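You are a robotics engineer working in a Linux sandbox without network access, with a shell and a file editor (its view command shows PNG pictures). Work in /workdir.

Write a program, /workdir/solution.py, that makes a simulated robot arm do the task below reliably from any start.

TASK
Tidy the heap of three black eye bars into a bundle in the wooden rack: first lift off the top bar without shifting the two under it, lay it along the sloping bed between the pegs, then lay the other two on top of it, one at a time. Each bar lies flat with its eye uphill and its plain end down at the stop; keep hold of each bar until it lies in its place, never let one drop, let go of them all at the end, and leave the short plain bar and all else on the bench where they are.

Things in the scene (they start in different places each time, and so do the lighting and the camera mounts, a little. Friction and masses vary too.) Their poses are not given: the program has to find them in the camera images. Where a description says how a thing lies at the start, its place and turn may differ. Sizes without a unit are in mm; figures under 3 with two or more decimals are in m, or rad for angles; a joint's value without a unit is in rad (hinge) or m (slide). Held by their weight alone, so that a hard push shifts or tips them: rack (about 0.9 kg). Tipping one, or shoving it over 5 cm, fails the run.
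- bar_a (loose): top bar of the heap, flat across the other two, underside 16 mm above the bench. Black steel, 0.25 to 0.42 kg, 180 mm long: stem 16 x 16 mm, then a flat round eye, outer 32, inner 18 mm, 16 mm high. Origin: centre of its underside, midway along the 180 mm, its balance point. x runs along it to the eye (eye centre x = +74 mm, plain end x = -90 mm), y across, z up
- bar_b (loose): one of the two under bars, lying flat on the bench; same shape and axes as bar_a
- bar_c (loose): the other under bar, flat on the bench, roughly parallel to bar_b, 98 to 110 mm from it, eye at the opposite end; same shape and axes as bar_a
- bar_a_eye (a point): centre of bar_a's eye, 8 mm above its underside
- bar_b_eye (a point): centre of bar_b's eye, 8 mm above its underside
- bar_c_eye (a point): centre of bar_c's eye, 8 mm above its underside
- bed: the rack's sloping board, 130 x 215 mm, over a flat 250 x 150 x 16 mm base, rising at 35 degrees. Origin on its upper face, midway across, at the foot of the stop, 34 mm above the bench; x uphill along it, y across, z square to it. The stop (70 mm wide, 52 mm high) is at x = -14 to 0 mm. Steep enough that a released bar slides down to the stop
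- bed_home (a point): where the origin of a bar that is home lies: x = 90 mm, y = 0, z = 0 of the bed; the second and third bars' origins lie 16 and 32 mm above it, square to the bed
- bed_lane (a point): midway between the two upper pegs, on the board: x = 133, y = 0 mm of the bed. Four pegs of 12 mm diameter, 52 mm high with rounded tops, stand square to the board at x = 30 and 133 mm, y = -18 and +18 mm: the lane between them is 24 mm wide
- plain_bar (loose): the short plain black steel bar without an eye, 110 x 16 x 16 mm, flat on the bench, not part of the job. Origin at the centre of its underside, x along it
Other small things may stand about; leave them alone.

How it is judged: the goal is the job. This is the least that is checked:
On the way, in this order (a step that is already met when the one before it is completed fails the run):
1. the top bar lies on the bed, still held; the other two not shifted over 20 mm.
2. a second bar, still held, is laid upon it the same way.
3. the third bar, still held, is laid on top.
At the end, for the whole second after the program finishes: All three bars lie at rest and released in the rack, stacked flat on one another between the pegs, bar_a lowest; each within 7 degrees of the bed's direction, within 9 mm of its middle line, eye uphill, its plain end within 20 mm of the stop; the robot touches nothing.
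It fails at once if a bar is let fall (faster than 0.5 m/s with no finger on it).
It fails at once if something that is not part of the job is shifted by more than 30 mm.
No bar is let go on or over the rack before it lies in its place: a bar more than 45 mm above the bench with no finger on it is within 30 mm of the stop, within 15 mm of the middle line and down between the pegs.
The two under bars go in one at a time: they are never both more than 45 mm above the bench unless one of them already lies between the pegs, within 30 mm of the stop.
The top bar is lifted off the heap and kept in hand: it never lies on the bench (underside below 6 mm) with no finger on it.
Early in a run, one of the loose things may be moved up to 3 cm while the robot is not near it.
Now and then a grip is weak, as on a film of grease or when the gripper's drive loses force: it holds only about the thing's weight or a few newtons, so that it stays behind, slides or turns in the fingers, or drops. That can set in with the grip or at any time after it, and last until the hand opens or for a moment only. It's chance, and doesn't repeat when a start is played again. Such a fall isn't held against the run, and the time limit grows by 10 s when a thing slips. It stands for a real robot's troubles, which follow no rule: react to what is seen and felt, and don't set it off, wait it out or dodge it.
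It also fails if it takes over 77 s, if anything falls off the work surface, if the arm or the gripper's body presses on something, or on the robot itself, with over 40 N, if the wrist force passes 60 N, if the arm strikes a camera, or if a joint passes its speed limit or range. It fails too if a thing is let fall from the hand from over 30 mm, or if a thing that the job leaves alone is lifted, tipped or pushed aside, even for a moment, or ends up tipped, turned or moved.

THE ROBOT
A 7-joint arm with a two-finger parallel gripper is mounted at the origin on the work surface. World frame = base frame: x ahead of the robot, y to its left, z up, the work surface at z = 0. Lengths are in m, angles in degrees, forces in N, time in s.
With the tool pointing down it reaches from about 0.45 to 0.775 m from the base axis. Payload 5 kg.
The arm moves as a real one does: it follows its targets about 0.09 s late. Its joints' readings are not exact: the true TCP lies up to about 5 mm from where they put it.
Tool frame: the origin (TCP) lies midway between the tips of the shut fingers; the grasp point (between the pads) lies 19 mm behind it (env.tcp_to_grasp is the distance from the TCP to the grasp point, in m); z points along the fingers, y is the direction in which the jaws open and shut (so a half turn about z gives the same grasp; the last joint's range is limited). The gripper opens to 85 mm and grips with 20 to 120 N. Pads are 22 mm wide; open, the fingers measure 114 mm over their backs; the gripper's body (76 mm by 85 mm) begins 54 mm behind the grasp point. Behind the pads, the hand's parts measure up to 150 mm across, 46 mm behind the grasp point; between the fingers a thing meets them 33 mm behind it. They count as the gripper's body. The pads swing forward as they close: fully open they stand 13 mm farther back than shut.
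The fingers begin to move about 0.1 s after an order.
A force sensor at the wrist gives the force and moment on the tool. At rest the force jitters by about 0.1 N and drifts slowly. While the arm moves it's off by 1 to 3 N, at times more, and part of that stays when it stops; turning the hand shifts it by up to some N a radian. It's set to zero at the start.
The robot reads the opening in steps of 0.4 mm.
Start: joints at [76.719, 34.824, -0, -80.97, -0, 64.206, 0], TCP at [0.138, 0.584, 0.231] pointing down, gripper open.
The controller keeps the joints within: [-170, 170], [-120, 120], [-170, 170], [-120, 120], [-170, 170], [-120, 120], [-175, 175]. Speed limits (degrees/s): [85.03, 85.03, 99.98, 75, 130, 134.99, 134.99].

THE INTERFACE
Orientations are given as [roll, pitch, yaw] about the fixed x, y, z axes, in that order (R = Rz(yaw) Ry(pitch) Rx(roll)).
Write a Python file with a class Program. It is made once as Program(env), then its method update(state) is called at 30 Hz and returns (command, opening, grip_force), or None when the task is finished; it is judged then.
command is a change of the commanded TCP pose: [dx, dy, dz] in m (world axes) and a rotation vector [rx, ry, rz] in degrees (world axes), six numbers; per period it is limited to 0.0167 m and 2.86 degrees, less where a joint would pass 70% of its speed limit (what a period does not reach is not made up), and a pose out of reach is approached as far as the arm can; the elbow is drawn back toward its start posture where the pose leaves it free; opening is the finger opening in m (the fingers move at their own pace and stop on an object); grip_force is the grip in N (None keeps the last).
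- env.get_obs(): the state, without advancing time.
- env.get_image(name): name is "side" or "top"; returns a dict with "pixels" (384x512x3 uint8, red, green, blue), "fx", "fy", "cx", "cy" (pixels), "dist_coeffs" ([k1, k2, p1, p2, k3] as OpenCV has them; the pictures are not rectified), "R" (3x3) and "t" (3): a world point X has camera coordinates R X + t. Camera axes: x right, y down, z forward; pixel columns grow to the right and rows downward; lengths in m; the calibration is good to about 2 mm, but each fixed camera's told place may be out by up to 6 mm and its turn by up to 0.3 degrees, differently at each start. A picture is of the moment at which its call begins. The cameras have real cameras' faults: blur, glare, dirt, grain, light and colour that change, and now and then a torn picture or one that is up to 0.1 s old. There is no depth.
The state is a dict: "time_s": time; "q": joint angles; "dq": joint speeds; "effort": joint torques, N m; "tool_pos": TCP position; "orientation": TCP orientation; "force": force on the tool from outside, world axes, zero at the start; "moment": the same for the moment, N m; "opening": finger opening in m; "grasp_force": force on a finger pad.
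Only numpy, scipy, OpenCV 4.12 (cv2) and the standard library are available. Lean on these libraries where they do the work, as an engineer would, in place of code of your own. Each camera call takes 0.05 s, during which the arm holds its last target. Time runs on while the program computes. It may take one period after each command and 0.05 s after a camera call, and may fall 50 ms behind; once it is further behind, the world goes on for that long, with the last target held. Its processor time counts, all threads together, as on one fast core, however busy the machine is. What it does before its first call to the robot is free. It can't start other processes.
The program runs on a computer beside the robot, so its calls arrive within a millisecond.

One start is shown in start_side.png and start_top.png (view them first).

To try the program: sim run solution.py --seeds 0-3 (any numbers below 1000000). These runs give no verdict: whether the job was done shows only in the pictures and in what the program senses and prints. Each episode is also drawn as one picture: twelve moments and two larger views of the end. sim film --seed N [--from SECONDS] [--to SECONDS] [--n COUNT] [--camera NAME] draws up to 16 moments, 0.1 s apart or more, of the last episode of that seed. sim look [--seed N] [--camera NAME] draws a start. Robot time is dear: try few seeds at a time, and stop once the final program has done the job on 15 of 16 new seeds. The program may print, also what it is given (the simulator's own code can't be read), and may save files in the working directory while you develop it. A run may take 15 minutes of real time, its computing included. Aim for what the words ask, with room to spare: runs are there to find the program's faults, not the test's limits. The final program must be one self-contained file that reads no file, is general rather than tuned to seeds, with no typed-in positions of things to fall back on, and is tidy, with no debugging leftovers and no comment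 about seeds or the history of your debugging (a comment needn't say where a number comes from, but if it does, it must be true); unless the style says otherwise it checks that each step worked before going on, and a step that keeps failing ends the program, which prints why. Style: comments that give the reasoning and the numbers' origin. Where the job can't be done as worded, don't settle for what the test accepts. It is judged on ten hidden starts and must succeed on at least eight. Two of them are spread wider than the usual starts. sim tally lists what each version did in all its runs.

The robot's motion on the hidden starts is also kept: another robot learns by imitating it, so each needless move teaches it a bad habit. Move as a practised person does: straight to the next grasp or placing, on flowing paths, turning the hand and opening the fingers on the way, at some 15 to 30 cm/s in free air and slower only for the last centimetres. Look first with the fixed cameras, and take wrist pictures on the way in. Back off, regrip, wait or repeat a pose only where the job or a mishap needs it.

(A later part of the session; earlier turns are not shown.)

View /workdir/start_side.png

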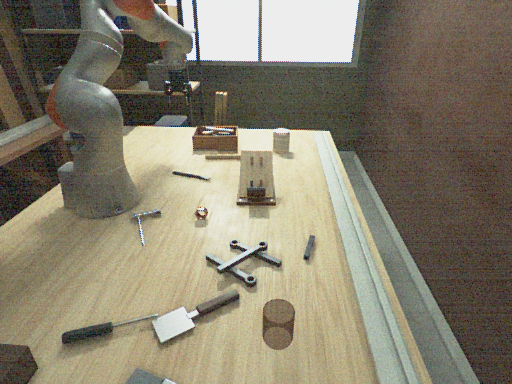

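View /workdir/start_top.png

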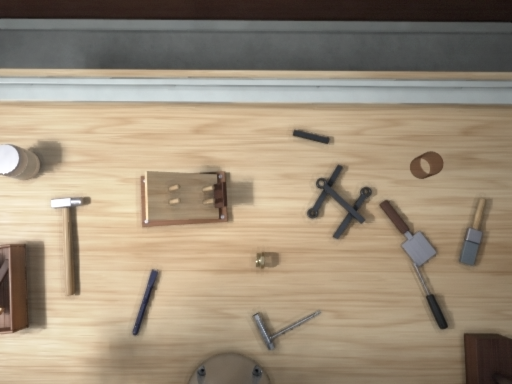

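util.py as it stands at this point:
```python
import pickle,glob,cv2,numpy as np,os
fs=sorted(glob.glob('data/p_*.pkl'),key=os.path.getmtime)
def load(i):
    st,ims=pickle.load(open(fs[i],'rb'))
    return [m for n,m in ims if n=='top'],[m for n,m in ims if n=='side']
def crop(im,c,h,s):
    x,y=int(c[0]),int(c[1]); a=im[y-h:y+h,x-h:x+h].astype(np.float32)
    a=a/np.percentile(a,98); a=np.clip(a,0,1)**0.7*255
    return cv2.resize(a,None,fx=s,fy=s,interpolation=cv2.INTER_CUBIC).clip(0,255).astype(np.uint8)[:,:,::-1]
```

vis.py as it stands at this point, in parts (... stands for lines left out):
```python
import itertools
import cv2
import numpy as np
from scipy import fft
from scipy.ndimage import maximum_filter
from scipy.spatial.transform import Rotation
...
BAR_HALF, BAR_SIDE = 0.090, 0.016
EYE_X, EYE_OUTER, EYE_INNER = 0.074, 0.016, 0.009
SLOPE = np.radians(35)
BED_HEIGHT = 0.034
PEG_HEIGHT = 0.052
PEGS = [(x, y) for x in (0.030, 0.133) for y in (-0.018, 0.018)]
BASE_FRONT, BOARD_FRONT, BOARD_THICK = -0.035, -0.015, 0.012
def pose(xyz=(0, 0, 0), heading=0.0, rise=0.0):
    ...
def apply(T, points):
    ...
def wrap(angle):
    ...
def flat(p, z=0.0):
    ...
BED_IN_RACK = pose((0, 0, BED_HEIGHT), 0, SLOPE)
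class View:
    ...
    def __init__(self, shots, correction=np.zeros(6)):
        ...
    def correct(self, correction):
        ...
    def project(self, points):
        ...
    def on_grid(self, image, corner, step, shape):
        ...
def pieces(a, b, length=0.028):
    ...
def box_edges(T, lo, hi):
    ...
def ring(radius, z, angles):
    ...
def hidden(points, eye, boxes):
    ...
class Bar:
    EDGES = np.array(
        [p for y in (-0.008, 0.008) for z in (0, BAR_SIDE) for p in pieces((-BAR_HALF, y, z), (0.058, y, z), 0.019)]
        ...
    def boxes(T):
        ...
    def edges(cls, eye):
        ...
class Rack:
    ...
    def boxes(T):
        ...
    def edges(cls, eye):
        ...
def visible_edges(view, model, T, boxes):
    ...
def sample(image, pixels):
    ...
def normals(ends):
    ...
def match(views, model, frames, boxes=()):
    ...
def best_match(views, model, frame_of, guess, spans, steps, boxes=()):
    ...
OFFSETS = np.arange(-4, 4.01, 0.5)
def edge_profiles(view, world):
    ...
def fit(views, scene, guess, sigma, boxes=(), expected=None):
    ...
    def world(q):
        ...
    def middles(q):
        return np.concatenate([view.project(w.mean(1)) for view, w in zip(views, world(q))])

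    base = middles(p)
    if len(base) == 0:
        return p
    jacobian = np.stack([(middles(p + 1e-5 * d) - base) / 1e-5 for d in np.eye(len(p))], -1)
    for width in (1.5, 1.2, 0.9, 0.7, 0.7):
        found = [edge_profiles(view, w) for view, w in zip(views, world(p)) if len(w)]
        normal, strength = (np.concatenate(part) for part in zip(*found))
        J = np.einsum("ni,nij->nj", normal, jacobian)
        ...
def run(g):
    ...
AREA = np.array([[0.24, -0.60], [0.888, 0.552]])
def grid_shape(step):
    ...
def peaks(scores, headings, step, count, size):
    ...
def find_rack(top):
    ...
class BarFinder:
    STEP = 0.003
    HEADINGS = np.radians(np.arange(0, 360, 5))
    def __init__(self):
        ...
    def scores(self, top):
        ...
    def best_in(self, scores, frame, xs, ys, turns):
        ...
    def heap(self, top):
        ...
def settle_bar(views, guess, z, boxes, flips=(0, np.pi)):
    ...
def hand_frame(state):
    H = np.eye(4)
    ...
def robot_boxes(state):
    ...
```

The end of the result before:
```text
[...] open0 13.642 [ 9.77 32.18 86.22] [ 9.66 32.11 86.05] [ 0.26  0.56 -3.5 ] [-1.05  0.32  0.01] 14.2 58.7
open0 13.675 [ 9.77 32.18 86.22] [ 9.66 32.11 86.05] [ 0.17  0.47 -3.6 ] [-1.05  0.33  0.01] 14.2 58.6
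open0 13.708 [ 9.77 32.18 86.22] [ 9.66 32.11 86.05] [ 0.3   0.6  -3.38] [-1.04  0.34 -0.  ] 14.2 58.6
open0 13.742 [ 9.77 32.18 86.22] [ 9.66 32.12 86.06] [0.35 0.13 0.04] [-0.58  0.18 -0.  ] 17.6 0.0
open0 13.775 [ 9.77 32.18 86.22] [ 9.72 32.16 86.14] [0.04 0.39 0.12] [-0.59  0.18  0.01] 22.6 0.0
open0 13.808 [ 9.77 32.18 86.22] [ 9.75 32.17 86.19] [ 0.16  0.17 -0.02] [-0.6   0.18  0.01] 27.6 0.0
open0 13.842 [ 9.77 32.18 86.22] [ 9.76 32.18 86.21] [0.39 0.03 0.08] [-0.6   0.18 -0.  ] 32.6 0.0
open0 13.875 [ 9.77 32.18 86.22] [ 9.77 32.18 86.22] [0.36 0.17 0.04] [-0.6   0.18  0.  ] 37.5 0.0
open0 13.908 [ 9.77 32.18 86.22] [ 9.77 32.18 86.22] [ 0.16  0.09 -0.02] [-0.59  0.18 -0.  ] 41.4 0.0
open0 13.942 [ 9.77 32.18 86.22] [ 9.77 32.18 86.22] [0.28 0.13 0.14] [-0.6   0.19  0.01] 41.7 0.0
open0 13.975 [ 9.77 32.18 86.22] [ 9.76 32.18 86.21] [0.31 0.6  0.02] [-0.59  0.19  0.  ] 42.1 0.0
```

```bash
cd /workdir; cat > solution.py <<'E'
"""Stack the three eye bars of a heap in the sloping rack.

Seeing. The rack and the bars are found by fitting their 3-D edges to both fixed
cameras. Cameras and joints can disagree by a centimetre, while the lane leaves
4 mm to either side of a bar. So the held bar is looked at just above the pegs,
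in the same pictures as the rack, where those errors cancel.

Moving. The hand's path is a sum of smooth, overlapping moves. Touch decides the
last millimetres: down onto the bed, then along it to the stop.

The job is written as a generator: each `yield` is one control period.
Units are m, rad, N and s.
"""
import itertools
from collections import deque

import cv2
import numpy as np
from scipy import fft
from scipy.ndimage import maximum_filter
from scipy.spatial.transform import Rotation

cv2.setNumThreads(1)

# Sizes from the task description.
BAR_HALF, BAR_SIDE = 0.090, 0.016
EYE_X, EYE_OUTER, EYE_INNER = 0.074, 0.016, 0.009
SLOPE, BED_HEIGHT = np.radians(35), 0.034
PEG_HEIGHT, PEG_RADIUS = 0.052, 0.006
PEGS = [(x, y) for x in (0.030, 0.133) for y in (-0.018, 0.018)]
# Not in the description; fitted to pictures of the rack.
BASE_FRONT, BOARD_FRONT, BOARD_THICK = -0.035, -0.015, 0.012
# Link lengths of a KUKA iiwa 14, and the wrist-to-TCP length that they give for the start pose.
SHOULDER, UPPER_ARM, FOREARM, WRIST_TO_TCP = np.array([0, 0, 0.36]), 0.42, 0.40, 0.2994
# The part of the bench that is searched: what the arm can reach in front of it, plus a margin.
AREA = np.array([[0.240, -0.600], [0.888, 0.552]])

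PERIOD = 1 / 30
LAG = 0.116            # from sending a target to reading it back, measured on steady moves
TRAVEL_SPEED, TURN_SPEED = 0.28, np.radians(72)   # the controller allows 0.5 m/s and 86 deg/s
WRIST_LIMIT = np.radians(160)   # of joint 7's 175 degrees, as it is only predicted roughly
GRIP = 30.0            # ample for a 4 N bar, yet the bar gives way in the pads if it meets something
JAW_OPEN = 0.050       # 17 mm to either side of a stem
TIP_HEIGHT = 0.005     # fingertips above a bar's underside: the TCP may be 5 mm lower than it reads
GRASP_X = -0.004       # just short of the balance point, to keep the fingers clear of the upper pegs
STOP_GAP = 0.009       # the plain end comes down this far from the stop; the lower pegs stand at 30 mm
LOOK_HEIGHT = 0.074    # the held bar is looked at this far above the bed, 22 mm above the pegs
CREEP = 0.009          # the arm is stiff (about 35 N/mm, measured), so it must touch down slowly
TOUCH = 3.0            # force jitter in slow moves was measured at under 1 N
TRIES = 4


class Failure(Exception):
    """The job can't go on."""


class Mishap(Exception):
    """A step went wrong in a way that a new look and a new grasp may mend."""


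# ---------------------------------------------------------------- frames

def pose(xyz=(0, 0, 0), heading=0.0, rise=0.0):
    """4x4 frame whose x axis points along `heading` and climbs by `rise`. Arrays give many frames."""
    xyz = np.asarray(xyz, float)
    T = np.zeros(np.broadcast_shapes(xyz.shape[:-1], np.shape(heading), np.shape(rise)) + (4, 4))
    ch, sh, cr, sr = np.cos(heading), np.sin(heading), np.cos(rise), np.sin(rise)
    T[..., 0, 0], T[..., 0, 1], T[..., 0, 2] = ch * cr, -sh, -ch * sr
    T[..., 1, 0], T[..., 1, 1], T[..., 1, 2] = sh * cr, ch, -sh * sr
    T[..., 2, 0], T[..., 2, 2] = sr, cr
    T[..., :3, 3], T[..., 3, 3] = xyz, 1
    return T


def frame(p):
    """Frame of a place p = (x, y, z, heading, rise). Things and the hand are all placed this way."""
    p = np.asarray(p)
    return pose(p[..., :3], p[..., 3], p[..., 4])


def place_of(T):
    return np.r_[T[:3, 3], np.arctan2(-T[0, 1], T[1, 1]), np.arctan2(T[2, 0], T[2, 2])]


def apply(T, points):
    return np.asarray(points) @ T[:3, :3].T + T[:3, 3]


def wrap(angle):
    return (angle + np.pi) % (2 * np.pi) - np.pi


def shift(xyz):
    """A change of place without a turn."""
    return np.r_[xyz, 0, 0]


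BED_IN_RACK = pose((0, 0, BED_HEIGHT), 0, SLOPE)
HALF_TURN = pose(heading=np.pi)


# ---------------------------------------------------------------- shapes
# A shape has edges, cut into short pieces, and solid boxes (frame, low corner, high corner) that hide edges.

def pieces(a, b, length=0.028):
    a, b = np.asarray(a, float), np.asarray(b, float)
    cuts = np.linspace(a, b, max(1, round(np.linalg.norm(b - a) / length)) + 1)
    return list(zip(cuts[:-1], cuts[1:]))


def box_edges(T, low, high):
    corners = itertools.product(*zip(low, high))
    return [piece for a, b in itertools.combinations(corners, 2) if np.sum(np.not_equal(a, b)) == 1
            for piece in pieces(apply(T, a), apply(T, b))]


def eye_edges(radius, z, span, count):
    """Chords whose middles lie on a circle about the eye's centre."""
    angles = np.radians(np.linspace(-span, span, count + 1))
    radius /= np.cos((angles[1] - angles[0]) / 2)
    points = [(EYE_X + radius * np.cos(a), radius * np.sin(a), z) for a in angles]
    return list(zip(points[:-1], points[1:]))


def hidden(points, eye, boxes):
    """Which points have a box between them and `eye`. Boxes shrink by 0.3 mm, not to hide their own edges."""
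    if not boxes:
        return np.zeros(len(points), bool)
    T, low, high = (np.array(part, float) for part in zip(*boxes))
    start = (points - T[:, None, :3, 3]) @ T[:, :3, :3]
    ray = (eye - T[:, None, :3, 3]) @ T[:, :3, :3] - start + 1e-12
    t0, t1 = (low[:, None] + 3e-4 - start) / ray, (high[:, None] - 3e-4 - start) / ray
    return (np.maximum(np.minimum(t0, t1).max(2), 0) < np.maximum(t0, t1).min(2)).any(0)


class Bar:
    HALF = BAR_SIDE / 2
    # The stem as a box, and the eye as four crossed boxes that fill a regular octagon.
    SOLIDS = [(np.eye(4), (-BAR_HALF, -HALF, 0), (EYE_X - 0.012, HALF, BAR_SIDE))] + [
        (pose((EYE_X, 0, 0), turn), (-0.0148, -0.0061, 0), (0.0148, 0.0061, BAR_SIDE))
        for turn in np.radians([0, 45, 90, 135])]

    def __init__(self):
        sides, faces = (-self.HALF, self.HALF), (0, BAR_SIDE)
        stem = [p for y in sides for z in faces for p in pieces((-BAR_HALF, y, z), (EYE_X - EYE_OUTER, y, z), 0.019)]
        # The plain end counts twice: it is one of the few edges that fix a bar lengthwise.
        end = [((-BAR_HALF, sides[0], z), (-BAR_HALF, sides[1], z)) for z in faces] * 2
        end += [((-BAR_HALF, y, 0), (-BAR_HALF, y, BAR_SIDE)) for y in sides]
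        eye = [p for z in faces for p in eye_edges(EYE_OUTER, z, 140, 7)] + eye_edges(EYE_INNER, BAR_SIDE, 180, 6)
        self.fixed = np.array(stem + end + eye)

    def boxes(self, T):
        return [(T @ part, low, high) for part, low, high in self.SOLIDS]

    def edges(self, _camera):
        return self.fixed


class Rack:
    def __init__(self):
        self.fixed = [edge for box in self.boxes(np.eye(4)) for edge in box_edges(*box)]

    @staticmethod
    def boxes(T):
        """Base, board and stop."""
        bed = T @ BED_IN_RACK
        return [(T, (BASE_FRONT, -0.075, 0), (BASE_FRONT + 0.250, 0.075, 0.016)),
                (bed, (BOARD_FRONT, -0.065, -BOARD_THICK), (BOARD_FRONT + 0.215, 0.065, 0)),
                (bed, (-0.014, -0.035, 0), (0, 0.035, PEG_HEIGHT))]

    def edges(self, camera):
        """The round pegs' outlines depend on where they are seen from."""
        result = list(self.fixed)
        for x, y in PEGS:
            foot, top = apply(BED_IN_RACK, [(x, y, 0.004), (x, y, PEG_HEIGHT - PEG_RADIUS)])
            side = np.cross(top - foot, camera - foot)
            side *= PEG_RADIUS / np.linalg.norm(side)
            result += pieces(foot - side, top - side, 0.02) + pieces(foot + side, top + side, 0.02)
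        return np.array(result)


BAR, RACK = Bar(), Rack()


# ---------------------------------------------------------------- the arm
# The hand's frame is the tool's with z reversed: x along the held bar, y across the jaws, z up the arm.

def hand_frame(state):
    H = pose(state["tool_pos"])
    H[:3, :3] = Rotation.from_euler("xyz", state["orientation"], degrees=True).as_matrix() * (1, -1, -1)
    return H


def upright_elbow(H):
    """Where the elbow is for the hand frame H if it stands straight up, as in the start posture."""
    reach = apply(H, (0, 0, WRIST_TO_TCP)) - SHOULDER
    length = np.linalg.norm(reach)
    bend = np.arccos(np.clip((length ** 2 + UPPER_ARM ** 2 - FOREARM ** 2) / (2 * length * UPPER_ARM), -1, 1))
    upper_arm = pose(SHOULDER, np.arctan2(reach[1], reach[0]), np.arcsin(reach[2] / length) + bend)
    return apply(upper_arm, (UPPER_ARM, 0, 0))


def last_joint(place):
    """Joint 7 for a hand place, not wrapped: it is the forearm's bearing as seen from the hand."""
    H = frame(place)
    forearm = (apply(H, (0, 0, WRIST_TO_TCP)) - upright_elbow(H)) @ H[:3, :3]
    roughly = np.arctan2(place[1], place[0]) - place[3]
    return roughly + wrap(np.arctan2(forearm[1], forearm[0]) - roughly)


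def arm_boxes(H, elbow, opening):
    """Rough, generous boxes round fingers, linkage, body, flange, wrist and the two long links."""
    boxes = [(H, (-x, -y, bottom), (x, y, top)) for x, y, bottom, top in (
        (0.015, opening / 2 + 0.018, -0.012, 0.045), (0.021, 0.068, 0.045, 0.120), (0.042, 0.045, 0.070, 0.160),
        (0.050, 0.050, 0.160, 0.240), (0.075, 0.075, 0.240, 0.370))]
    for end in (SHOULDER, apply(H, (0, 0, WRIST_TO_TCP))):
        link = end - elbow
        length = np.linalg.norm(link)
        along = pose(elbow, np.arctan2(link[1], link[0]), np.arcsin(link[2] / length))
        boxes.append((along, (-0.08, -0.09, -0.08), (length, 0.09, 0.08)))
    return boxes


# ---------------------------------------------------------------- seeing

class View:
    """A camera's picture (the median, if there are three), its calibration and what blocks its sight."""

    def __init__(self, shots, correction, blockers):
        shot = shots[0]
        self.K = np.array([[shot["fx"], 0, shot["cx"]], [0, shot["fy"], shot["cy"]], [0, 0, 1]])
        # Exposure changes from shot to shot, so each is scaled to a mean of one.
        images = [s["pixels"] * np.float32(1 / (s["pixels"][::4, ::4].mean() + 1)) for s in shots]
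        image = images[0]
        if len(images) == 3:
            image = cv2.max(cv2.min(*images[:2]), cv2.min(cv2.max(*images[:2]), images[2]))
        if np.any(shot["dist_coeffs"]):
            image = cv2.undistort(image, self.K, np.asarray(shot["dist_coeffs"]))
        self.image = cv2.GaussianBlur(image, (0, 0), 0.6)
        self.brightness = cv2.blur(cv2.transform(self.image, np.full((1, 3), 3 ** -0.5)), (11, 11)) + 0.1
        self.slopes = [cv2.Sobel(self.image, -1, dx, 1 - dx, ksize=1, scale=0.5) for dx in (1, 0)]
        self.told = np.asarray(shot["R"]), np.asarray(shot["t"])
        self.blockers = blockers
        self.correct(correction)

    def correct(self, correction):
        """Apply a shift and a rotation vector, in camera axes, to the told calibration."""
        turn = cv2.Rodrigues(correction[3:])[0]
        self.R, self.t = turn @ self.told[0], turn @ (self.told[1] + correction[:3])
        self.centre = -self.R.T @ self.t

    def project(self, points):
        h = points.reshape(-1, 3) @ (self.K @ self.R).T + self.K @ self.t
        return (h[:, :2] / h[:, 2:]).reshape(points.shape[:-1] + (2,))

    def on_grid(self, image, corner, step, size):
        """`image` resampled on a level grid that starts at `corner`: columns along world x, rows along y."""
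        homography = self.K @ np.column_stack([self.R[:, 0] * step, self.R[:, 1] * step, self.R @ corner + self.t])
        return cv2.warpPerspective(image, homography, size, flags=cv2.INTER_LINEAR | cv2.WARP_INVERSE_MAP)

    def visible_edges(self, shape, T, boxes):
        """The pieces of a shape at T, in its own frame, that are in sight and over two pixels long."""
        edges = shape.edges(apply(np.linalg.inv(T), self.centre))
        world = apply(T, edges)
        probes = np.concatenate([0.8 * world[:, 0] + 0.2 * world[:, 1], 0.2 * world[:, 0] + 0.8 * world[:, 1]])
        seen = ~hidden(probes, self.centre, shape.boxes(T) + list(boxes)).reshape(2, -1).any(0)
        ends = self.project(world)
        seen &= np.linalg.norm(ends[:, 1] - ends[:, 0], axis=1) > 2
        seen &= ((ends > 3) & (ends < np.array(self.image.shape[1::-1]) - 4)).all((1, 2))
        return edges[seen]


def sample(image, pixels):
    grid = pixels.reshape(len(pixels), -1, 2).astype(np.float32)
    values = cv2.remap(image, grid, None, cv2.INTER_LINEAR, borderMode=cv2.BORDER_REPLICATE)
    return values.reshape(pixels.shape[:-1] + image.shape[2:])


def normals(ends):
    dx, dy = np.moveaxis(ends[..., 1, :] - ends[..., 0, :], -1, 0)
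    return np.stack([dy, -dx], -1) / (np.hypot(dx, dy)[..., None] + 1e-6)


def magnitude(colours):
    return np.sqrt(np.einsum("...i,...i", colours, colours))


def match(views, shape, frames, boxes=()):
    """How well the shape's edges lie on picture edges, 0 to 1, for each of many nearby frames.

    Visibility is worked out for the first frame only. Edges of either sign count,
    since the black steel can glare white, and strong ones count little more than fair ones.
    """
    total, count = np.zeros(len(frames)), 0
    for view in views:
        edges = view.visible_edges(shape, frames[0], view.blockers + list(boxes))
        if len(edges):
            world = edges.reshape(-1, 3) @ frames[:, :3, :3].transpose(0, 2, 1) + frames[:, None, :3, 3]
            ends = view.project(world).astype(np.float32).reshape(len(frames), -1, 2, 2)
            middle, normal = (ends[:, :, 0] + ends[:, :, 1]) / 2, normals(ends)
            gx, gy = (sample(slope, middle) for slope in view.slopes)
            nx, ny = normal[..., :1], normal[..., 1:]
            across = np.maximum(magnitude(gx * nx + gy * ny) - magnitude(gx * ny - gy * nx), 0)
            total += (across / (across + 0.08 * sample(view.brightness, middle))).sum(1)
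            count += len(edges)
    return total / max(count, 12)   # a handful of visible pieces proves little


def search(views, shape, guess, axes, boxes=(), to_frame=frame):
    """The best (parameters, score) on a grid round `guess`; axes = {parameter index: (reach, step)}."""
    ticks = [np.arange(-round(reach / step), round(reach / step) + 1) * step for reach, step in axes.values()]
    trials = np.tile(np.asarray(guess, float), (np.prod([len(t) for t in ticks]) + 1, 1))
    trials[1:, list(axes)] += np.stack(np.meshgrid(*ticks), -1).reshape(-1, len(axes))
    scores = match(views, shape, to_frame(trials), boxes)
    return trials[scores.argmax()], scores.max()


OFFSETS = np.arange(-4, 4.01, 0.5)   # pixels to either side of a piece in which its edge is sought


def edge_profiles(view, world):
    """Each piece's normal in the picture, and the strength (0 to 1) of an edge at each of OFFSETS."""
    ends = view.project(world)
    normal = normals(ends)
    steps = np.r_[OFFSETS[0] - 0.5, OFFSETS, OFFSETS[-1] + 0.5]
    points = ends[:, None, 0] + np.linspace(0.1, 0.9, 5)[:, None] * (ends[:, None, 1] - ends[:, None, 0])
    colour = sample(view.image, points[:, :, None] + steps[:, None] * normal[:, None, None]).mean(1)
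    slope = magnitude(colour[:, 2:] - colour[:, :-2]) / (magnitude(colour.mean(1))[:, None] + 0.1)
    return normal, (slope / (slope.max(1, keepdims=True) + 0.05)) ** 3


def fit(views, scene, guess, sigma, boxes=(), expected=None):
    """Refine parameters p to a fraction of a pixel, where scene(p) = [(shape, frame), ...].

    Each piece is drawn to the picture edges within a narrowing window (Gauss-Newton
    with soft matches). A Gaussian prior (expected, sigma) holds what can't be seen.
    """
    p = np.array(guess, float)
    expected = p.copy() if expected is None else expected
    prior = np.diag(1 / np.square(sigma))
    things = scene(p)
    solids = [shape.boxes(T) for shape, T in things]
    seen = [[view.visible_edges(shape, T, sum(solids[:i] + solids[i + 1:], view.blockers + list(boxes)))
             for i, (shape, T) in enumerate(things)] for view in views]

    def world(q):
        frames = [T for _, T in scene(q)]
        return [np.concatenate([apply(T, e) for T, e in zip(frames, edges)]) for edges in seen]

    def middles(q):
        return np.concatenate([view.project(w.mean(1)) for view, w in zip(views, world(q))])

    start = middles(p)
    if len(start) == 0:
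        return p
    jacobian = np.stack([(middles(p + 1e-5 * d) - start) / 1e-5 for d in np.eye(len(p))], -1)
    for window in (1.5, 1.2, 0.9, 0.7, 0.7):
        profiles = [edge_profiles(view, w) for view, w in zip(views, world(p)) if len(w)]
        normal, strength = (np.concatenate(part) for part in zip(*profiles))
        J = np.einsum("ni,nij->nj", normal, jacobian)
        step = np.zeros(len(p))
        for _ in range(5):
            near = np.exp(-0.5 * ((OFFSETS - (J @ step)[:, None]) / window) ** 2)
            votes = (strength * near).sum(1) + 1e-9
            offset = (strength * near) @ OFFSETS / votes
            weight = votes / (votes + 0.1 * near.sum(1) + 1e-3) / 0.7 ** 2   # a clear edge is good to 0.7 px
            step = np.linalg.solve(J.T @ (weight[:, None] * J) + prior,
                                   J.T @ (weight * offset) + prior @ (expected - p))
        p += step
    return p


LEVEL_SIGMA = np.array([0.01, 0.01, 1e-5, 0.1, 1e-5])   # a thing that lies level keeps its z and rise
NEARBY = {0: (0.005, 0.0025), 1: (0.005, 0.0025), 3: (0.05, 0.025)}
MOVED = {0: (0.036, 0.004), 1: (0.036, 0.004)}          # a thing may be moved by up to 3 cm


def track(views, shape, place, boxes=()):
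    """Where a thing last seen at `place` lies now. It counts as moved only on clear evidence."""
    near, near_score = search(views, shape, place, NEARBY, boxes)
    far, _ = search(views, shape, place, MOVED, boxes)
    far, far_score = search(views, shape, far, {**NEARBY, 3: (0.12, 0.03)}, boxes)
    best = far if near_score < 0.85 * far_score else near
    return fit(views, lambda p: [(shape, frame(p))], best, LEVEL_SIGMA, boxes)


def grid_size(step):
    return tuple(np.round((AREA[1] - AREA[0]) / step).astype(int))


def peaks(scores, headings, step, count, size):
    """Places on the bench of the best local maxima of scores[heading, y, x]."""
    best = scores.max(0)
    rows, cols = np.nonzero(best == maximum_filter(best, size))
    order = np.argsort(-best[rows, cols])[:count]
    return [np.r_[AREA[0] + step * np.array([col, row]), 0, headings[scores[:, row, col].argmax()], 0]
            for row, col in zip(rows[order], cols[order])]


class RackFinder:
    """Tries the rack at every place and heading, by adding up shifted maps of edge strength."""
    STEP, LAYER, PAD, DIRECTIONS = 0.006, 0.015, 42, 8
    HEADINGS = np.radians(np.arange(0, 360, 6))

    def __init__(self):
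        # The edges seen from straight above: each as (direction, x cell, y cell, height layer) per heading.
        edges = RACK.edges(np.array([0.09, 0, 1.2]))
        edges = edges[~hidden(edges.mean(1), np.array([0.09, 0, 1.2]), RACK.boxes(np.eye(4)))]
        edges = edges[np.linalg.norm(edges[:, 1, :2] - edges[:, 0, :2], axis=1) > 0.008]
        self.cells = []
        for heading in self.HEADINGS:
            turned = apply(pose(heading=heading), edges)
            normal = normals(turned[..., :2])
            direction = np.round(np.arctan2(normal[:, 1], normal[:, 0]) / np.pi * self.DIRECTIONS) % self.DIRECTIONS
            cell = np.round(turned.mean(1) / (self.STEP, self.STEP, self.LAYER)) + (self.PAD, self.PAD, 0)
            self.cells.append(np.column_stack([direction, cell]).astype(int))

    def find(self, top):
        """The rack's (place, score)."""
        width, height = grid_size(self.STEP)
        padded = (width + 2 * self.PAD, height + 2 * self.PAD)
        layers = np.arange(self.cells[0][:, 3].max() + 1) * self.LAYER
        slope = []
        for angle in np.arange(self.DIRECTIONS) * np.pi / self.DIRECTIONS:
            dx, dy = top.R[:2, :2] @ (np.cos(angle), np.sin(angle))
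            slope.append(cv2.transform(np.abs(cv2.addWeighted(top.slopes[0], dx, top.slopes[1], dy, 0)),
                                       np.ones((1, 3))))
        maps = []
        for i, across in enumerate(slope):
            strength = np.maximum(across - 1.5 * slope[i - self.DIRECTIONS // 2], 0)
            strength /= strength + 0.08 * top.brightness
            strength = cv2.blur(cv2.dilate(strength, np.ones((3, 3))), (3, 3))   # to bridge the grid's steps
            maps.append([top.on_grid(strength, np.r_[AREA[0] - self.PAD * self.STEP, z], self.STEP, padded)
                         for z in layers])
        scores = np.zeros((len(self.HEADINGS), height, width), np.float32)
        for score, cells in zip(scores, self.cells):
            for direction, x, y, layer in cells:
                score += maps[direction][layer][y:y + height, x:x + width]
        cell = {0: (0.009, 0.003), 1: (0.009, 0.003), 3: (0.06, 0.03)}
        return max((search([top], RACK, guess, cell) for guess in peaks(scores, self.HEADINGS, self.STEP, 3, 7)),
                   key=lambda found: found[1])


class BarFinder:
    """Correlates the top picture with a bar's outline at every heading."""
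    STEP = 0.003
    HEADINGS = np.radians(np.arange(0, 360, 5))

    def __init__(self):
        x, y = np.meshgrid(*(fft.fftfreq(n) * n * self.STEP for n in grid_size(self.STEP)))
        self.templates = []
        for heading in self.HEADINGS:
            u, v = x * np.cos(heading) + y * np.sin(heading), y * np.cos(heading) - x * np.sin(heading)
            radius = np.hypot(u - EYE_X, v)
            off_stem = np.maximum(np.maximum(-BAR_HALF - u, u - EYE_X + 0.012), np.abs(v) - BAR_SIDE / 2)
            gap = np.minimum(off_stem, radius - EYE_OUTER)
            inside = np.clip(-gap / self.STEP, 0, 1) * (radius > EYE_INNER)
            rim = np.clip(gap / self.STEP, 0, 1) * np.clip((0.012 - gap) / self.STEP, 0, 1)
            self.templates.append(fft.rfft2((inside / inside.sum() - rim / rim.sum()).astype(np.float32)).conj())

    def scores(self, top):
        """scores[heading, y, x]. Steel is darker than the wood round it and, unlike a shadow, colder."""
        image = top.on_grid(top.image, np.r_[AREA[0], 0.020], self.STEP, grid_size(self.STEP))
        red, green, blue = cv2.split(image)
        warmth = (cv2.blur(red + green - 2 * blue, (3, 3)) + 0.01) / (red + green + blue + 0.02)
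        steel = 0
        for cue, weight in ((red, 1.0), (warmth, 0.4)):
            wood = cv2.morphologyEx(cv2.blur(cue, (3, 3)), cv2.MORPH_CLOSE, np.ones((17, 17)))
            steel = steel + weight * np.clip((wood - cue) / (np.abs(wood) + 0.03), 0, 1)
        spectrum = fft.rfft2(steel)
        scores = np.empty((len(self.templates),) + steel.shape, np.float32)
        for score, template in zip(scores, self.templates):
            score[:] = fft.irfft2(spectrum * template, steel.shape)
        return scores

    def best_near(self, scores, place, xs, ys, turns):
        """The best (place, score) among shifts and turns (degrees) given in the frame of `place`."""
        x, y = (a.ravel() for a in np.meshgrid(xs, ys))
        spots = apply(frame(place), np.column_stack([x, y, 0 * x]))[:, :2]
        col, row = np.clip(np.round((spots - AREA[0]) / self.STEP), 0, np.array(grid_size(self.STEP)) - 1).astype(int).T
        headings = place[3] + np.radians(turns)
        layers = np.round(headings / self.HEADINGS[1]).astype(int) % len(self.HEADINGS)
        values = scores[layers[:, None], row, col]
        turn, spot = np.unravel_index(values.argmax(), values.shape)
        return np.r_[spots[spot], 0, headings[turn], 0], values.max()

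    def heap(self, top):
        """The places (top bar first) of the best two opposed bars with a third across them."""
        scores = self.scores(top)
        along = np.arange(-0.060, 0.061, self.STEP)
        apart = np.arange(0.068, 0.141, self.STEP)   # 98 to 110 mm, and one may have been moved by 30
        heaps = []
        for b in peaks(scores, self.HEADINGS, self.STEP, 25, 9):
            _, score_b = self.best_near(scores, b, [0], [0], [0])
            for side in (-1, 1):
                c, score_c = self.best_near(scores, b, along, side * apart, np.r_[160:201:5])
                middle = np.r_[(b[:3] + c[:3]) / 2, b[3:]]
                a, score_a = self.best_near(scores, middle, along, along[7:-7], np.r_[50:131:5, 230:311:5])
                parts = score_a, score_b, score_c
                heaps.append((np.mean(parts) + min(parts), [a + shift((0, 0, BAR_SIDE)), b, c]))
        return max(heaps, key=lambda heap: heap[0])[1]


def bar_boxes(places):
    return [box for place in places for box in BAR.boxes(frame(place))]


def reversed_bar(place):
    return place * (1, 1, 1, 1, -1) + (0, 0, 0, np.pi, 0)


def survey(top, side, rack, bars):
    """Fit the rack, the heap and both cameras' mounting errors together.

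    Returns the places (rack first), the two cameras' corrections and the poorest thing's score.
    """
    shapes = [RACK, BAR, BAR, BAR]

    def things(p):
        return list(zip(shapes, frame(p[:20].reshape(4, 5))))

    def with_cameras(p):
        top.correct(p[20:26])
        side.correct(p[26:])
        return things(p)

    def settle(views, i, place):
        return search(views, BAR, place, {0: (0.009, 0.003), 1: (0.009, 0.003), 3: (0.07, 0.035)},
                      bar_boxes(bars[:i] + bars[i + 1:]))

    bars = [settle([top], i, bar)[0] for i, bar in enumerate(bars)]
    places = fit([top], things, np.r_[rack, np.ravel(bars)], np.tile(LEVEL_SIGMA, 4))
    # The side camera may be out by more than a bar's width, so first slide its picture into place.
    slide = np.mean([search([side], shape, (0, 0), {0: (0.02, 0.002), 1: (0.02, 0.002)},
                            to_frame=lambda d, T=T: pose(d @ side.R[:2]) @ T)[0]
                     for shape, T in things(places)[:2]], axis=0)
    camera_sigma = [0.003] * 3 + [np.radians(0.15)] * 3   # half of the stated 6 mm and 0.3 degrees
    p = fit([top, side], with_cameras, np.r_[places, np.zeros(6), slide, np.zeros(4)],
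            np.r_[np.tile(5 * LEVEL_SIGMA, 4), camera_sigma, camera_sigma], expected=np.r_[places, np.zeros(12)])
    with_cameras(p)
    rack, *bars = p[:20].reshape(4, 5)
    # With both views, make sure of the eye ends. The under bars are opposed, so they turn round together.
    for group in ([0], [1, 2]):
        kept = [settle([top, side], i, bars[i]) for i in group]
        turned = [settle([top, side], i, reversed_bar(bars[i])) for i in group]
        if sum(score for _, score in turned) > sum(score for _, score in kept) + 0.02:
            for i, (place, _) in zip(group, turned):
                bars[i] = place
    places = [rack] + bars
    worst = min(match([top, side], shape, frame([place]))[0] for shape, place in zip(shapes, places))
    return places, {"top": p[20:26], "side": p[26:]}, worst


def held_bar(p):
    """A held bar's frame, relative to the hand turned to face the eye.

    p = (slid along, aside, up, 0, turned about the pads); all zero is the grasp that was aimed for.
    """
    p = np.asarray(p, float)
    pads = (BAR_SIDE - TIP_HEIGHT) / 2
    return pose((0, 0, pads), p[..., 3], p[..., 4]) @ pose(p[..., :3] - (GRASP_X, 0, TIP_HEIGHT + pads))


# ---------------------------------------------------------------- moving

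class Move:
    """A change of hand place with a cosine ramp at each end. Given `origin`, it swings round the base."""

    def __init__(self, start, change, speed, origin=None, late_descent=False):
        self.start, self.change, self.late_descent = start, change, late_descent
        length, turn, self.spot = np.linalg.norm(change[:3]), np.linalg.norm(change[3:]), None
        if origin is not None:
            # A straight line would cut inside the arm's 0.45 m reach; a spiral keeps its distance.
            self.spot = complex(*origin[:2])
            self.spiral = np.log(1 + complex(*change[:2]) / self.spot)
            length = np.hypot(abs(self.spiral * (self.spot + complex(*change[:2]) / 2)), change[2])
            length = max(length, abs(self.spiral * self.spot))
            turn = max(turn, 0.85 * abs(change[3] - self.spiral.imag))   # joint 7 also undoes the swing
        cruise = max(length / speed, turn / TURN_SPEED, 0.2)
        self.ramp = min(0.45, cruise)
        self.duration = cruise + self.ramp
        self.end = start + self.duration

    def at(self, time):
        elapsed = min(max(time - self.start, 0), self.duration)
        edge = min(elapsed, self.duration - elapsed)
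        ramped = min(edge, self.ramp)
        covered = (ramped - self.ramp / np.pi * np.sin(np.pi * ramped / self.ramp)) / 2 + edge - ramped
        share = covered / (self.duration - self.ramp)
        share = share if elapsed < self.duration / 2 else 1 - share
        done = share * self.change
        if self.spot is not None:
            swung = self.spot * (np.exp(share * self.spiral) - 1)
            done[:2] = swung.real, swung.imag
        if self.late_descent and self.change[2] < 0:
            done[2] *= share ** 2
        return done


class Motion:
    """The planned path of the hand, turned into commands period by period."""

    def __init__(self, state):
        self.base = place_of(hand_frame(state))
        self.sent = self.base.copy()
        self.moves, self.clock = [], 0.0
        self.history = deque([np.r_[state["time_s"] - PERIOD, self.sent]], 24)

    def at(self, time):
        return self.base + sum(move.at(time) for move in self.moves)

    @property
    def goal(self):
        return self.at(np.inf)

    def add(self, change, speed=TRAVEL_SPEED, start=None, **options):
        self.moves.append(Move(self.clock if start is None else start, change, speed, **options))
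        return self.moves[-1]

    def hold(self, place):
        """Drop the plan and stay at `place`."""
        self.base, self.moves = np.array(place), []

    def brake(self):
        """Drop the plan and roll out to a stop within 0.2 s."""
        velocity = (self.sent - self.at(self.clock - PERIOD)) / PERIOD
        self.hold(self.sent - velocity * 0.1)
        self.add(velocity * 0.2, np.inf, self.clock - 0.2)

    def glide(self, goal, leave, arrive, late_descent=False):
        """Leave along one vector, cross over and come in from another, with the corners rounded off.

        Returns the last move, the one that comes in.
        """
        origin, start = self.goal + shift(leave), self.clock
        if np.any(leave):
            start += 0.45 * self.add(shift(leave), 0.2).duration
        across = self.add(goal + shift(arrive) - origin, start=start, origin=origin, late_descent=late_descent)
        return self.add(-shift(arrive), 0.15, across.end - 0.5 * Move(0, shift(arrive), 0.15).duration)

    def command(self, state):
        now = state["time_s"]
        self.history.append(np.r_[now - PERIOD + 1e-4, self.sent])   # a target is held during camera calls
        log = np.array(self.history)
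        due, earlier = (np.array([np.interp(now - lag, log[:, 0], column) for column in log[:, 1:].T])
                        for lag in (LAG, LAG + 0.1))
        self.clock += PERIOD
        place = self.at(self.clock)
        command = self.difference(frame(place), frame(self.sent))
        # The controller drops what a joint can't do in a period, so feed a shortfall back in. The dead
        # band covers sag under contact and the roughness of the lag model, which grows with speed.
        shortfall = self.difference(frame(due), hand_frame(state))
        pace = np.abs(self.sent - earlier)
        for part, band in ((slice(0, 3), 0.0008 + 0.1 * np.linalg.norm(pace[:3])),
                           (slice(3, 6), 0.003 + 0.1 * np.linalg.norm(pace[3:]))):
            size = np.linalg.norm(shortfall[part])
            if size > band:
                command[part] += 0.12 * (1 - band / size) * shortfall[part]
        self.sent = place
        self.history.append(np.r_[now, place])
        return np.r_[command[:3], np.degrees(command[3:])]

    @staticmethod
    def difference(A, B):
        return np.r_[A[:3, 3] - B[:3, 3], Rotation.from_matrix(A[:3, :3] @ B[:3, :3].T).as_rotvec()]


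def hand_for(bar, in_hand, half_turns):
    """The hand place that puts a bar held at `in_hand` at the frame `bar`, after so many half turns."""
    place = place_of(bar @ np.linalg.inv(in_hand))
    return place * (1, 1, 1, 1, (-1) ** half_turns) + (0, 0, 0, half_turns * np.pi, 0)


def nearest_turn(place, heading):
    """`place` with whole turns added, to be nearest to `heading`."""
    return np.r_[place[:3], heading + wrap(place[3] - heading), place[4]]


# ---------------------------------------------------------------- the job

class Program:
    def __init__(self, env):
        self.env = env
        self.rack_finder, self.bar_finder = RackFinder(), BarFinder()
        self.corrections = {"top": np.zeros(6), "side": np.zeros(6)}
        self.rack = None           # the rack's place
        self.bars = []             # places of the bars still to be picked up; the first is next
        self.level = 0             # how many bars lie in the rack
        self.offset = np.zeros(3)  # the hand as the cameras see it, less the hand as the joints have it
        self.offset_known = False
        self.first_top = None
        self.half_turns = 0        # even: the held bar's eye is on the hand's +x side; odd: on its -x side
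        self.holding = False
        self.opening = JAW_OPEN
        self.state = self.motion = None
        self.forces = deque(maxlen=4)
        self.script = self.job()

    def update(self, state):
        self.state = state
        self.forces.append(np.asarray(state["force"]))
        if self.motion is None:
            self.motion = Motion(state)
        try:
            next(self.script)
        except StopIteration:
            return None
        except Failure as failure:
            print(f"Stopped with {self.level} of 3 bars in the rack: {failure}")
            return None
        return self.motion.command(self.env.get_obs()), self.opening, GRIP

    def job(self):
        self.survey_bench()
        leave = np.zeros(3)
        while self.bars:
            for _ in range(TRIES):
                try:
                    yield from self.pick(leave)
                    yield from self.carry()
                    yield from self.lay()
                    break
                except Mishap as mishap:
                    print(f"Bar {self.level + 1}: {mishap}")
                    yield from self.recover()
                    leave = np.zeros(3)
            else:
                raise Failure(f"the next bar was not laid in {TRIES} tries")
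            leave = 0.085 * self.bed[:3, 2]   # lifts the fingertips well above the pegs
        yield from self.run_until(self.motion.add(shift(leave), 0.2).end + LAG)
        self.check_bundle()

    # ---- what is known

    @property
    def bed(self):
        return frame(self.rack) @ BED_IN_RACK

    def on_bed(self, gap, height):
        """Frame of a bar in line with the lane, `gap` from the stop and `height` above the board."""
        return self.bed @ pose((BAR_HALF + gap, 0, height))

    def stack_boxes(self):
        return [box for level in range(self.level) for box in BAR.boxes(self.on_bed(0, level * BAR_SIDE))]

    def facing_hand(self):
        """The hand's frame as the joints have it, turned to face the held bar's eye."""
        H = hand_frame(self.state)
        return H @ HALF_TURN if self.half_turns % 2 else H

    # ---- looking

    def look(self, names=("side", "top"), shots=1):
        self.state = self.env.get_obs()
        pictures = [[self.env.get_image(name) for name in names] for _ in range(shots)]
        q1, q2 = np.radians(self.state["q"][:2])
        elbow = apply(pose(SHOULDER, q1, np.pi / 2 - q2), (UPPER_ARM, 0, 0))
        arm = arm_boxes(hand_frame(self.state), elbow, self.state["opening"])
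        return [View(series, self.corrections[name], arm) for name, series in zip(names, zip(*pictures))]

    def survey_bench(self):
        for _ in range(TRIES):
            side, top = self.look(shots=3)
            rack, _ = self.rack_finder.find(top)
            places, corrections, worst = survey(top, side, rack, self.bar_finder.heap(top))
            if worst > 0.25:
                self.rack, *self.bars = places
                self.corrections, self.first_top = corrections, top
                return
        raise Failure("the rack and the heap can't be made out in the pictures")

    def track_bar(self, views, i):
        self.bars[i] = track(views, BAR, self.bars[i], bar_boxes(self.bars[:i] + self.bars[i + 1:]))

    def find_held_bar(self, views):
        """The held bar's frame relative to facing_hand(), as the cameras see it."""
        H, boxes = self.facing_hand(), RACK.boxes(frame(self.rack))
        aside = self.offset @ H[:3, 1]
        expected = np.array([0, aside, 0, 0, 0])

        def to_frame(p):
            return H @ held_bar(p)

        # The first bar shows how far aside the hand really is. Later bars hang before others just like
        # them, so for those only a small change is believed.
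        reach, sigma = (0.002, 0.001) if self.offset_known else (0.014, 0.01)
        p, score = search(views, BAR, expected, {0: (0.012, 0.003), 1: (reach, 0.002), 2: (0.006, 0.003)},
                          boxes, to_frame)
        slipped, _ = search(views, BAR, p * (0, 1, 0, 0, 0), {0: (0.048, 0.004), 4: (0.6, 0.04)}, boxes, to_frame)
        slipped, slipped_score = search(views, BAR, slipped, {0: (0.004, 0.002), 2: (0.008, 0.002), 4: (0.04, 0.02)},
                                        boxes, to_frame)
        turn_sigma = 0.005
        if score < 0.8 * slipped_score:
            p, score, turn_sigma = slipped, slipped_score, 0.05
            expected = np.r_[p[0], aside, p[2:]]
        p = fit(views, lambda q: [(BAR, to_frame(q))], p, (0.01, sigma, 0.003, 1e-5, turn_sigma), boxes, expected)
        self.offset = self.offset + (p[1] - aside) * H[:3, 1]
        self.offset_known = True
        return p, score

    def check_bundle(self):
        views = self.look()
        self.level -= 1
        p, score = search(views, BAR, np.zeros(5), {0: (0.03, 0.003), 1: (0.012, 0.002), 2: (0.016, 0.004)},
                          RACK.boxes(frame(self.rack)), lambda q: self.on_bed(0, 2 * BAR_SIDE) @ frame(q))
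        self.level += 1
        print(np.round(p * 1000), score)

    # ---- waiting and feeling

    def tick(self):
        """One period. An empty gripper shuts fully, so a lost bar shows at once in the opening."""
        yield
        if self.holding and self.state["opening"] < BAR_SIDE / 2:
            raise Mishap("it slipped from the fingers")

    def run_until(self, time, limit=np.inf):
        """Follow the plan, but spring back if the hand meets something with more than `limit`."""
        while self.motion.clock < time:
            yield from self.tick()
            if np.linalg.norm(self.state["force"]) > limit:
                H = hand_frame(self.state)
                self.motion.hold(nearest_turn(place_of(H), self.motion.sent[3]) + shift(0.005 * H[:3, 2]))
                raise Mishap("the hand met something")

    def wait(self, seconds):
        yield from self.run_until(self.motion.clock + seconds)

    def feel(self, direction, distance, speed_at):
        """Advance until something pushes back, by at most `distance`; speed_at(way gone) sets the pace.

        Returns the way that the hand had gone, and the contact force (None if there was no contact).
        """
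        motion, start, speed = self.motion, self.motion.goal, 0.0
        baseline, sent = np.mean(self.forces, axis=0), 0.0
        while True:
            gone = (self.state["tool_pos"] - start[:3]) @ direction
            force = self.state["force"] - baseline
            if -force @ direction > TOUCH:
                # The target runs ahead of the arm. Pull it back as far behind for a period, to stop short.
                motion.hold(start + shift((2 * gone - sent) * direction))
                yield from self.tick()
                motion.hold(start + shift((gone - 0.0002) * direction))
                return gone, force
            if gone > distance - 0.0005:
                return gone, None
            speed = min(speed + 0.25 * PERIOD, speed_at(sent))
            sent = min(sent + speed * PERIOD, distance + 0.001)
            motion.base = motion.base + shift(speed * PERIOD * direction * (sent < distance + 0.001))
            yield from self.tick()

    # ---- the steps

    def plan_grasps(self, bars, heading):
        """The least turning that moves `bars` in order: (turning, half turns, pick place) of the first.

        Each bar can be held in two ways, and joint 7 must stay in range at both ends of its trip.
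        """
        options = []
        for half_turns in range(-3, 4):
            pick = hand_for(frame(bars[0]), held_bar(np.zeros(5)), half_turns) - shift(self.offset)
            lay = hand_for(self.on_bed(STOP_GAP, 0), held_bar(np.zeros(5)), half_turns)
            lay = self.within_range(lay, pick[3])
            if abs(last_joint(pick)) < WRIST_LIMIT and lay is not None:
                turning = abs(pick[3] - heading) + abs(lay[3] - pick[3])
                if len(bars) > 1:
                    turning += self.plan_grasps(bars[1:], lay[3])[0]
                options.append((turning, half_turns, pick))
        if not options:
            raise Failure("the wrist can't turn a bar to lie along the bed")
        return min(options, key=lambda option: option[0])

    @staticmethod
    def within_range(place, heading):
        """`place` with the whole turns that suit joint 7, or None."""
        turned = place + (0, 0, 0, 2 * np.pi * np.round(last_joint(place) / (2 * np.pi)), 0)
        return turned if abs(last_joint(turned)) < WRIST_LIMIT else None

    def pick(self, leave):
        motion = self.motion
        orders = [self.bars]
        if self.level == 1 and np.any(leave):   # either under bar may go first
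            orders.append(self.bars[::-1])
        (_, self.half_turns, goal), self.bars = min(((self.plan_grasps(bars, motion.goal[3]), bars) for bars in orders),
                                                    key=lambda option: option[0][0])
        self.opening = JAW_OPEN
        # Coming from high up, stay high for long: the way may lead over the rack.
        coming_in = motion.glide(goal, leave, 0.09 * frame(goal)[:3, 2], late_descent=not np.any(leave))
        yield from self.run_until(coming_in.start - 0.1, limit=20)
        if abs(self.bars[0][4]) < 0.02:
            # A last glance from the side, which the arm doesn't hide, in case the bar has been moved.
            before = self.bars[0]
            self.track_bar(self.look(["side"]), 0)
            if np.linalg.norm((self.bars[0] - before)[:2]) > 0.006:
                motion.add(self.bars[0] - before, 0.15)
            else:
                self.bars[0] = before
        yield from self.run_until(coming_in.end, limit=15)

        self.opening = 0.0
        yield
        # The arm is off the rack and the fingers take their time: see where the rack stands now.
        views = self.look()
        yield
        self.rack = track(views, RACK, self.rack, self.stack_boxes())
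        deadline = motion.clock + 1.0
        while self.state["grasp_force"] < GRIP / 2 and motion.clock < deadline:
            yield
        yield
        if abs(self.state["opening"] - BAR_SIDE) > 0.005:
            raise Mishap(f"the fingers closed to {1000 * self.state['opening']:.0f} mm, not on the stem")
        self.holding = True

    def carry(self):
        """Lift the bar clear and bring it over the pegs, turning and tilting it on the way."""
        here = self.motion.goal
        goal = hand_for(self.on_bed(STOP_GAP, LOOK_HEIGHT), held_bar(np.zeros(5)), self.half_turns)
        goal = self.within_range(goal - shift(self.offset), here[3])
        # From in front of the stop the way rises with the bed; from elsewhere it must first clear the pegs.
        in_front = apply(np.linalg.inv(frame(self.rack)), here[:3])[0] < -0.09
        lift = 0.09 if in_front else max(0.22 - here[2], 0.09)
        coming_in = self.motion.glide(goal, lift * frame(here)[:3, 2], 0.03 * self.bed[:3, 2])
        yield from self.run_until(coming_in.end, limit=25)

    def lay(self):
        """Line the bar up with the lane, lower it until it lies, slide it to the stop and let go."""
        motion, floor = self.motion, self.level * BAR_SIDE
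        gap, nudge = STOP_GAP, 0.0
        for _ in range(TRIES):
            views = self.look()
            self.rack = track(views, RACK, self.rack, self.stack_boxes() + BAR.boxes(self.on_bed(gap, LOOK_HEIGHT)))
            held, score = self.find_held_bar(views)
            uphill, aside, up = self.bed[:3, :3].T
            self.note("held", np.round(held * 1000, 1), round(score, 2))
            top = LOOK_HEIGHT - 0.004
            goal = nearest_turn(hand_for(self.on_bed(gap, top), held_bar(held), self.half_turns), motion.goal[3])
            move = motion.add(goal + shift(nudge * aside) - motion.goal, 0.05)
            yield from self.run_until(move.end - 0.25)

            def pace(gone):
                height = top - gone
                return float(np.clip(5 * (height - floor - 0.005), CREEP, 0.04 if height > 0.044 else 0.06))

            gone, force = yield from self.feel(-up, top - floor + 0.010, pace)
            self.note("touch", round((top - gone - floor) * 1000, 1), None if force is None else np.round(force @ self.bed[:3, :3], 1))
            if force is None or top - gone < floor + 0.010:
                break
            # It came down on a peg or on the stop. A peg's round top pushes it towards the lane.
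            if abs(force @ aside) > 0.15 * (force @ up):
                nudge += 0.003 * np.sign(force @ aside)
            else:
                gap += 0.004
            print(f"Bar {self.level + 1}: it met the rack {1000 * (top - gone - floor):.0f} mm too high")
            yield from self.run_until(motion.add(shift((gone + 0.004) * up), 0.1).end)
        else:
            raise Failure("the bar won't go down between the pegs")
        yield from self.wait(0.13)
        gone, force = yield from self.feel(-uphill, gap + 0.008, lambda way: 0.02 if way < gap - 0.004 else 0.012)
        self.note("stop", round(gone * 1000, 1), None if force is None else np.round(force @ self.bed[:3, :3], 1))

        self.holding, self.opening = False, JAW_OPEN
        self.bars.pop(0)
        self.level += 1
        yield
        if self.bars:   # while the fingers open, the arm is off the heap
            views = self.look()
            for i in range(len(self.bars)):
                yield
                self.track_bar(views, i)
        deadline = motion.clock + 1.0
        while self.state["opening"] < BAR_SIDE + 0.012:
            if motion.clock > deadline:
                raise Failure("the fingers don't open")
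            yield

    def recover(self):
        self.holding = False
        self.motion.brake()
        yield from self.wait(1.0)
        self.look()
        raise Failure("no recovery")

    def note(self, *values):
        print(round(self.state["time_s"], 1), *values)
E
cat > dev.py <<'E'

import pickle as _pk
_Base=Program
class Program(_Base):
    def __init__(s,env):
        outer=s
        class E:
            def get_obs(_): return env.get_obs()
            def get_image(_,n):
                st=env.get_obs(); im=env.get_image(n); outer.shots.append((outer.phase(),n,st,im)); return im
        s.shots=[];s.log=[];s.know=[]
        super().__init__(E())
    def phase(s):
        import sys
        g=s.script;n=[]
        if g.gi_running:
            f=sys._getframe()
            while f: n.insert(0,f.f_code.co_name); f=f.f_back
            n=n[n.index('job'):]
        else:
            while g is not None and hasattr(g,'gi_code'): n.append(g.gi_code.co_name); g=g.gi_yieldfrom
        return '.'.join(x for x in n[1:3] if x not in('tick','run_until','look'))+str(s.level)
    def update(s,st):
        r=super().update(st)
        s.log.append((s.phase(),st,s.motion.sent.copy(),s.opening,s.rack,list(s.bars),s.offset.copy()))
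        if r is None:
            tag=int(abs(s.shots[1][3]['t'][0]*1e6+s.shots[0][3]['t'][1]*1e7))
            _pk.dump((s.log,s.shots,s.corrections),open(f'data/d_{tag}.pkl','wb')); print('tag',tag)
        return r
E
cat > t9.py <<'E'
from util import *
from solution import *
import time
np.set_printoptions(precision=3,suppress=True)
RF,BF=RackFinder(),BarFinder()
for i in range(12):
    t,s=load(i); T=[time.process_time()]; vt,vs=View(t,np.zeros(6),[]),View(s,np.zeros(6),[]); T.append(time.process_time())
    r,sc=RF.find(vt); T.append(time.process_time()); H=BF.heap(vt); T.append(time.process_time())
    P,c,w=survey(vt,vs,r,H); T.append(time.process_time()); track([vs,vt],RACK,P[0]); T.append(time.process_time())
    print(i,np.diff(T),round(sc,2),round(w,2),P[0],[round(wrap(a[3]-b[3]),2) for a,b in zip(P[1:],H)])
E
OMP_NUM_THREADS=1 python3 t9.py
```

```text
0 [0.03  0.242 0.225 0.122 0.054] 0.43 0.45 [ 0.539  0.043 -0.     1.231  0.   ] [np.float64(-0.0), np.float64(0.05), np.float64(-0.02)]
1 [0.032 0.173 0.113 0.115 0.049] 0.51 0.51 [0.584 0.133 0.    1.881 0.   ] [np.float64(-0.02), np.float64(0.01), np.float64(0.0)]
2 [0.014 0.144 0.086 0.121 0.052] 0.54 0.55 [0.598 0.131 0.    1.288 0.   ] [np.float64(0.01), np.float64(0.03), np.float64(0.04)]
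3 [0.016 0.147 0.082 0.118 0.046] 0.44 0.42 [0.6   0.204 0.    1.276 0.   ] [np.float64(0.0), np.float64(-0.02), np.float64(-0.02)]
4 [0.016 0.143 0.084 0.116 0.046] 0.49 0.48 [ 0.575  0.133 -0.     1.635 -0.   ] [np.float64(-0.04), np.float64(0.01), np.float64(-0.0)]
5 [0.014 0.14  0.081 0.115 0.052] 0.45 0.47 [0.641 0.081 0.    1.421 0.   ] [np.float64(0.02), np.float64(0.02), np.float64(-0.04)]
6 [0.014 0.144 0.081 0.117 0.051] 0.42 0.47 [ 0.525  0.182 -0.     1.484 -0.   ] [np.float64(0.02), np.float64(0.04), np.float64(-0.04)]
7 [0.014 0.148 0.084 0.114 0.046] 0.69 0.53 [ 0.453  0.105 -0.     1.77   0.   ] [np.float64(-0.02), np.float64(-0.03), np.float64(0.03)]
8 [0.015 0.146 0.088 0.117 0.05 ] 0.45 0.48 [ 0.715  0.002  0.     1.768 -0.   ] [np.float64(0.02), np.float64(0.04), np.float64(0.03)]
9 [0.013 0.138 0.081 0.11  0.043] 0.52 0.5 [ 0.482  0.016 -0.     1.383  0.   ] [np.float64(-0.02), np.float64(0.03), np.float64(-0.01)]
10 [0.014 0.158 0.103 0.118 0.047] 0.48 0.43 [ 0.511  0.171 -0.     1.325  0.   ] [np.float64(-0.03), np.float64(0.01), np.float64(-0.03)]
11 [0.015 0.144 0.083 0.111 0.044] 0.39 0.39 [0.463 0.022 0.    1.243 0.   ] [np.float64(0.01), np.float64(0.04), np.float64(0.04)]
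```

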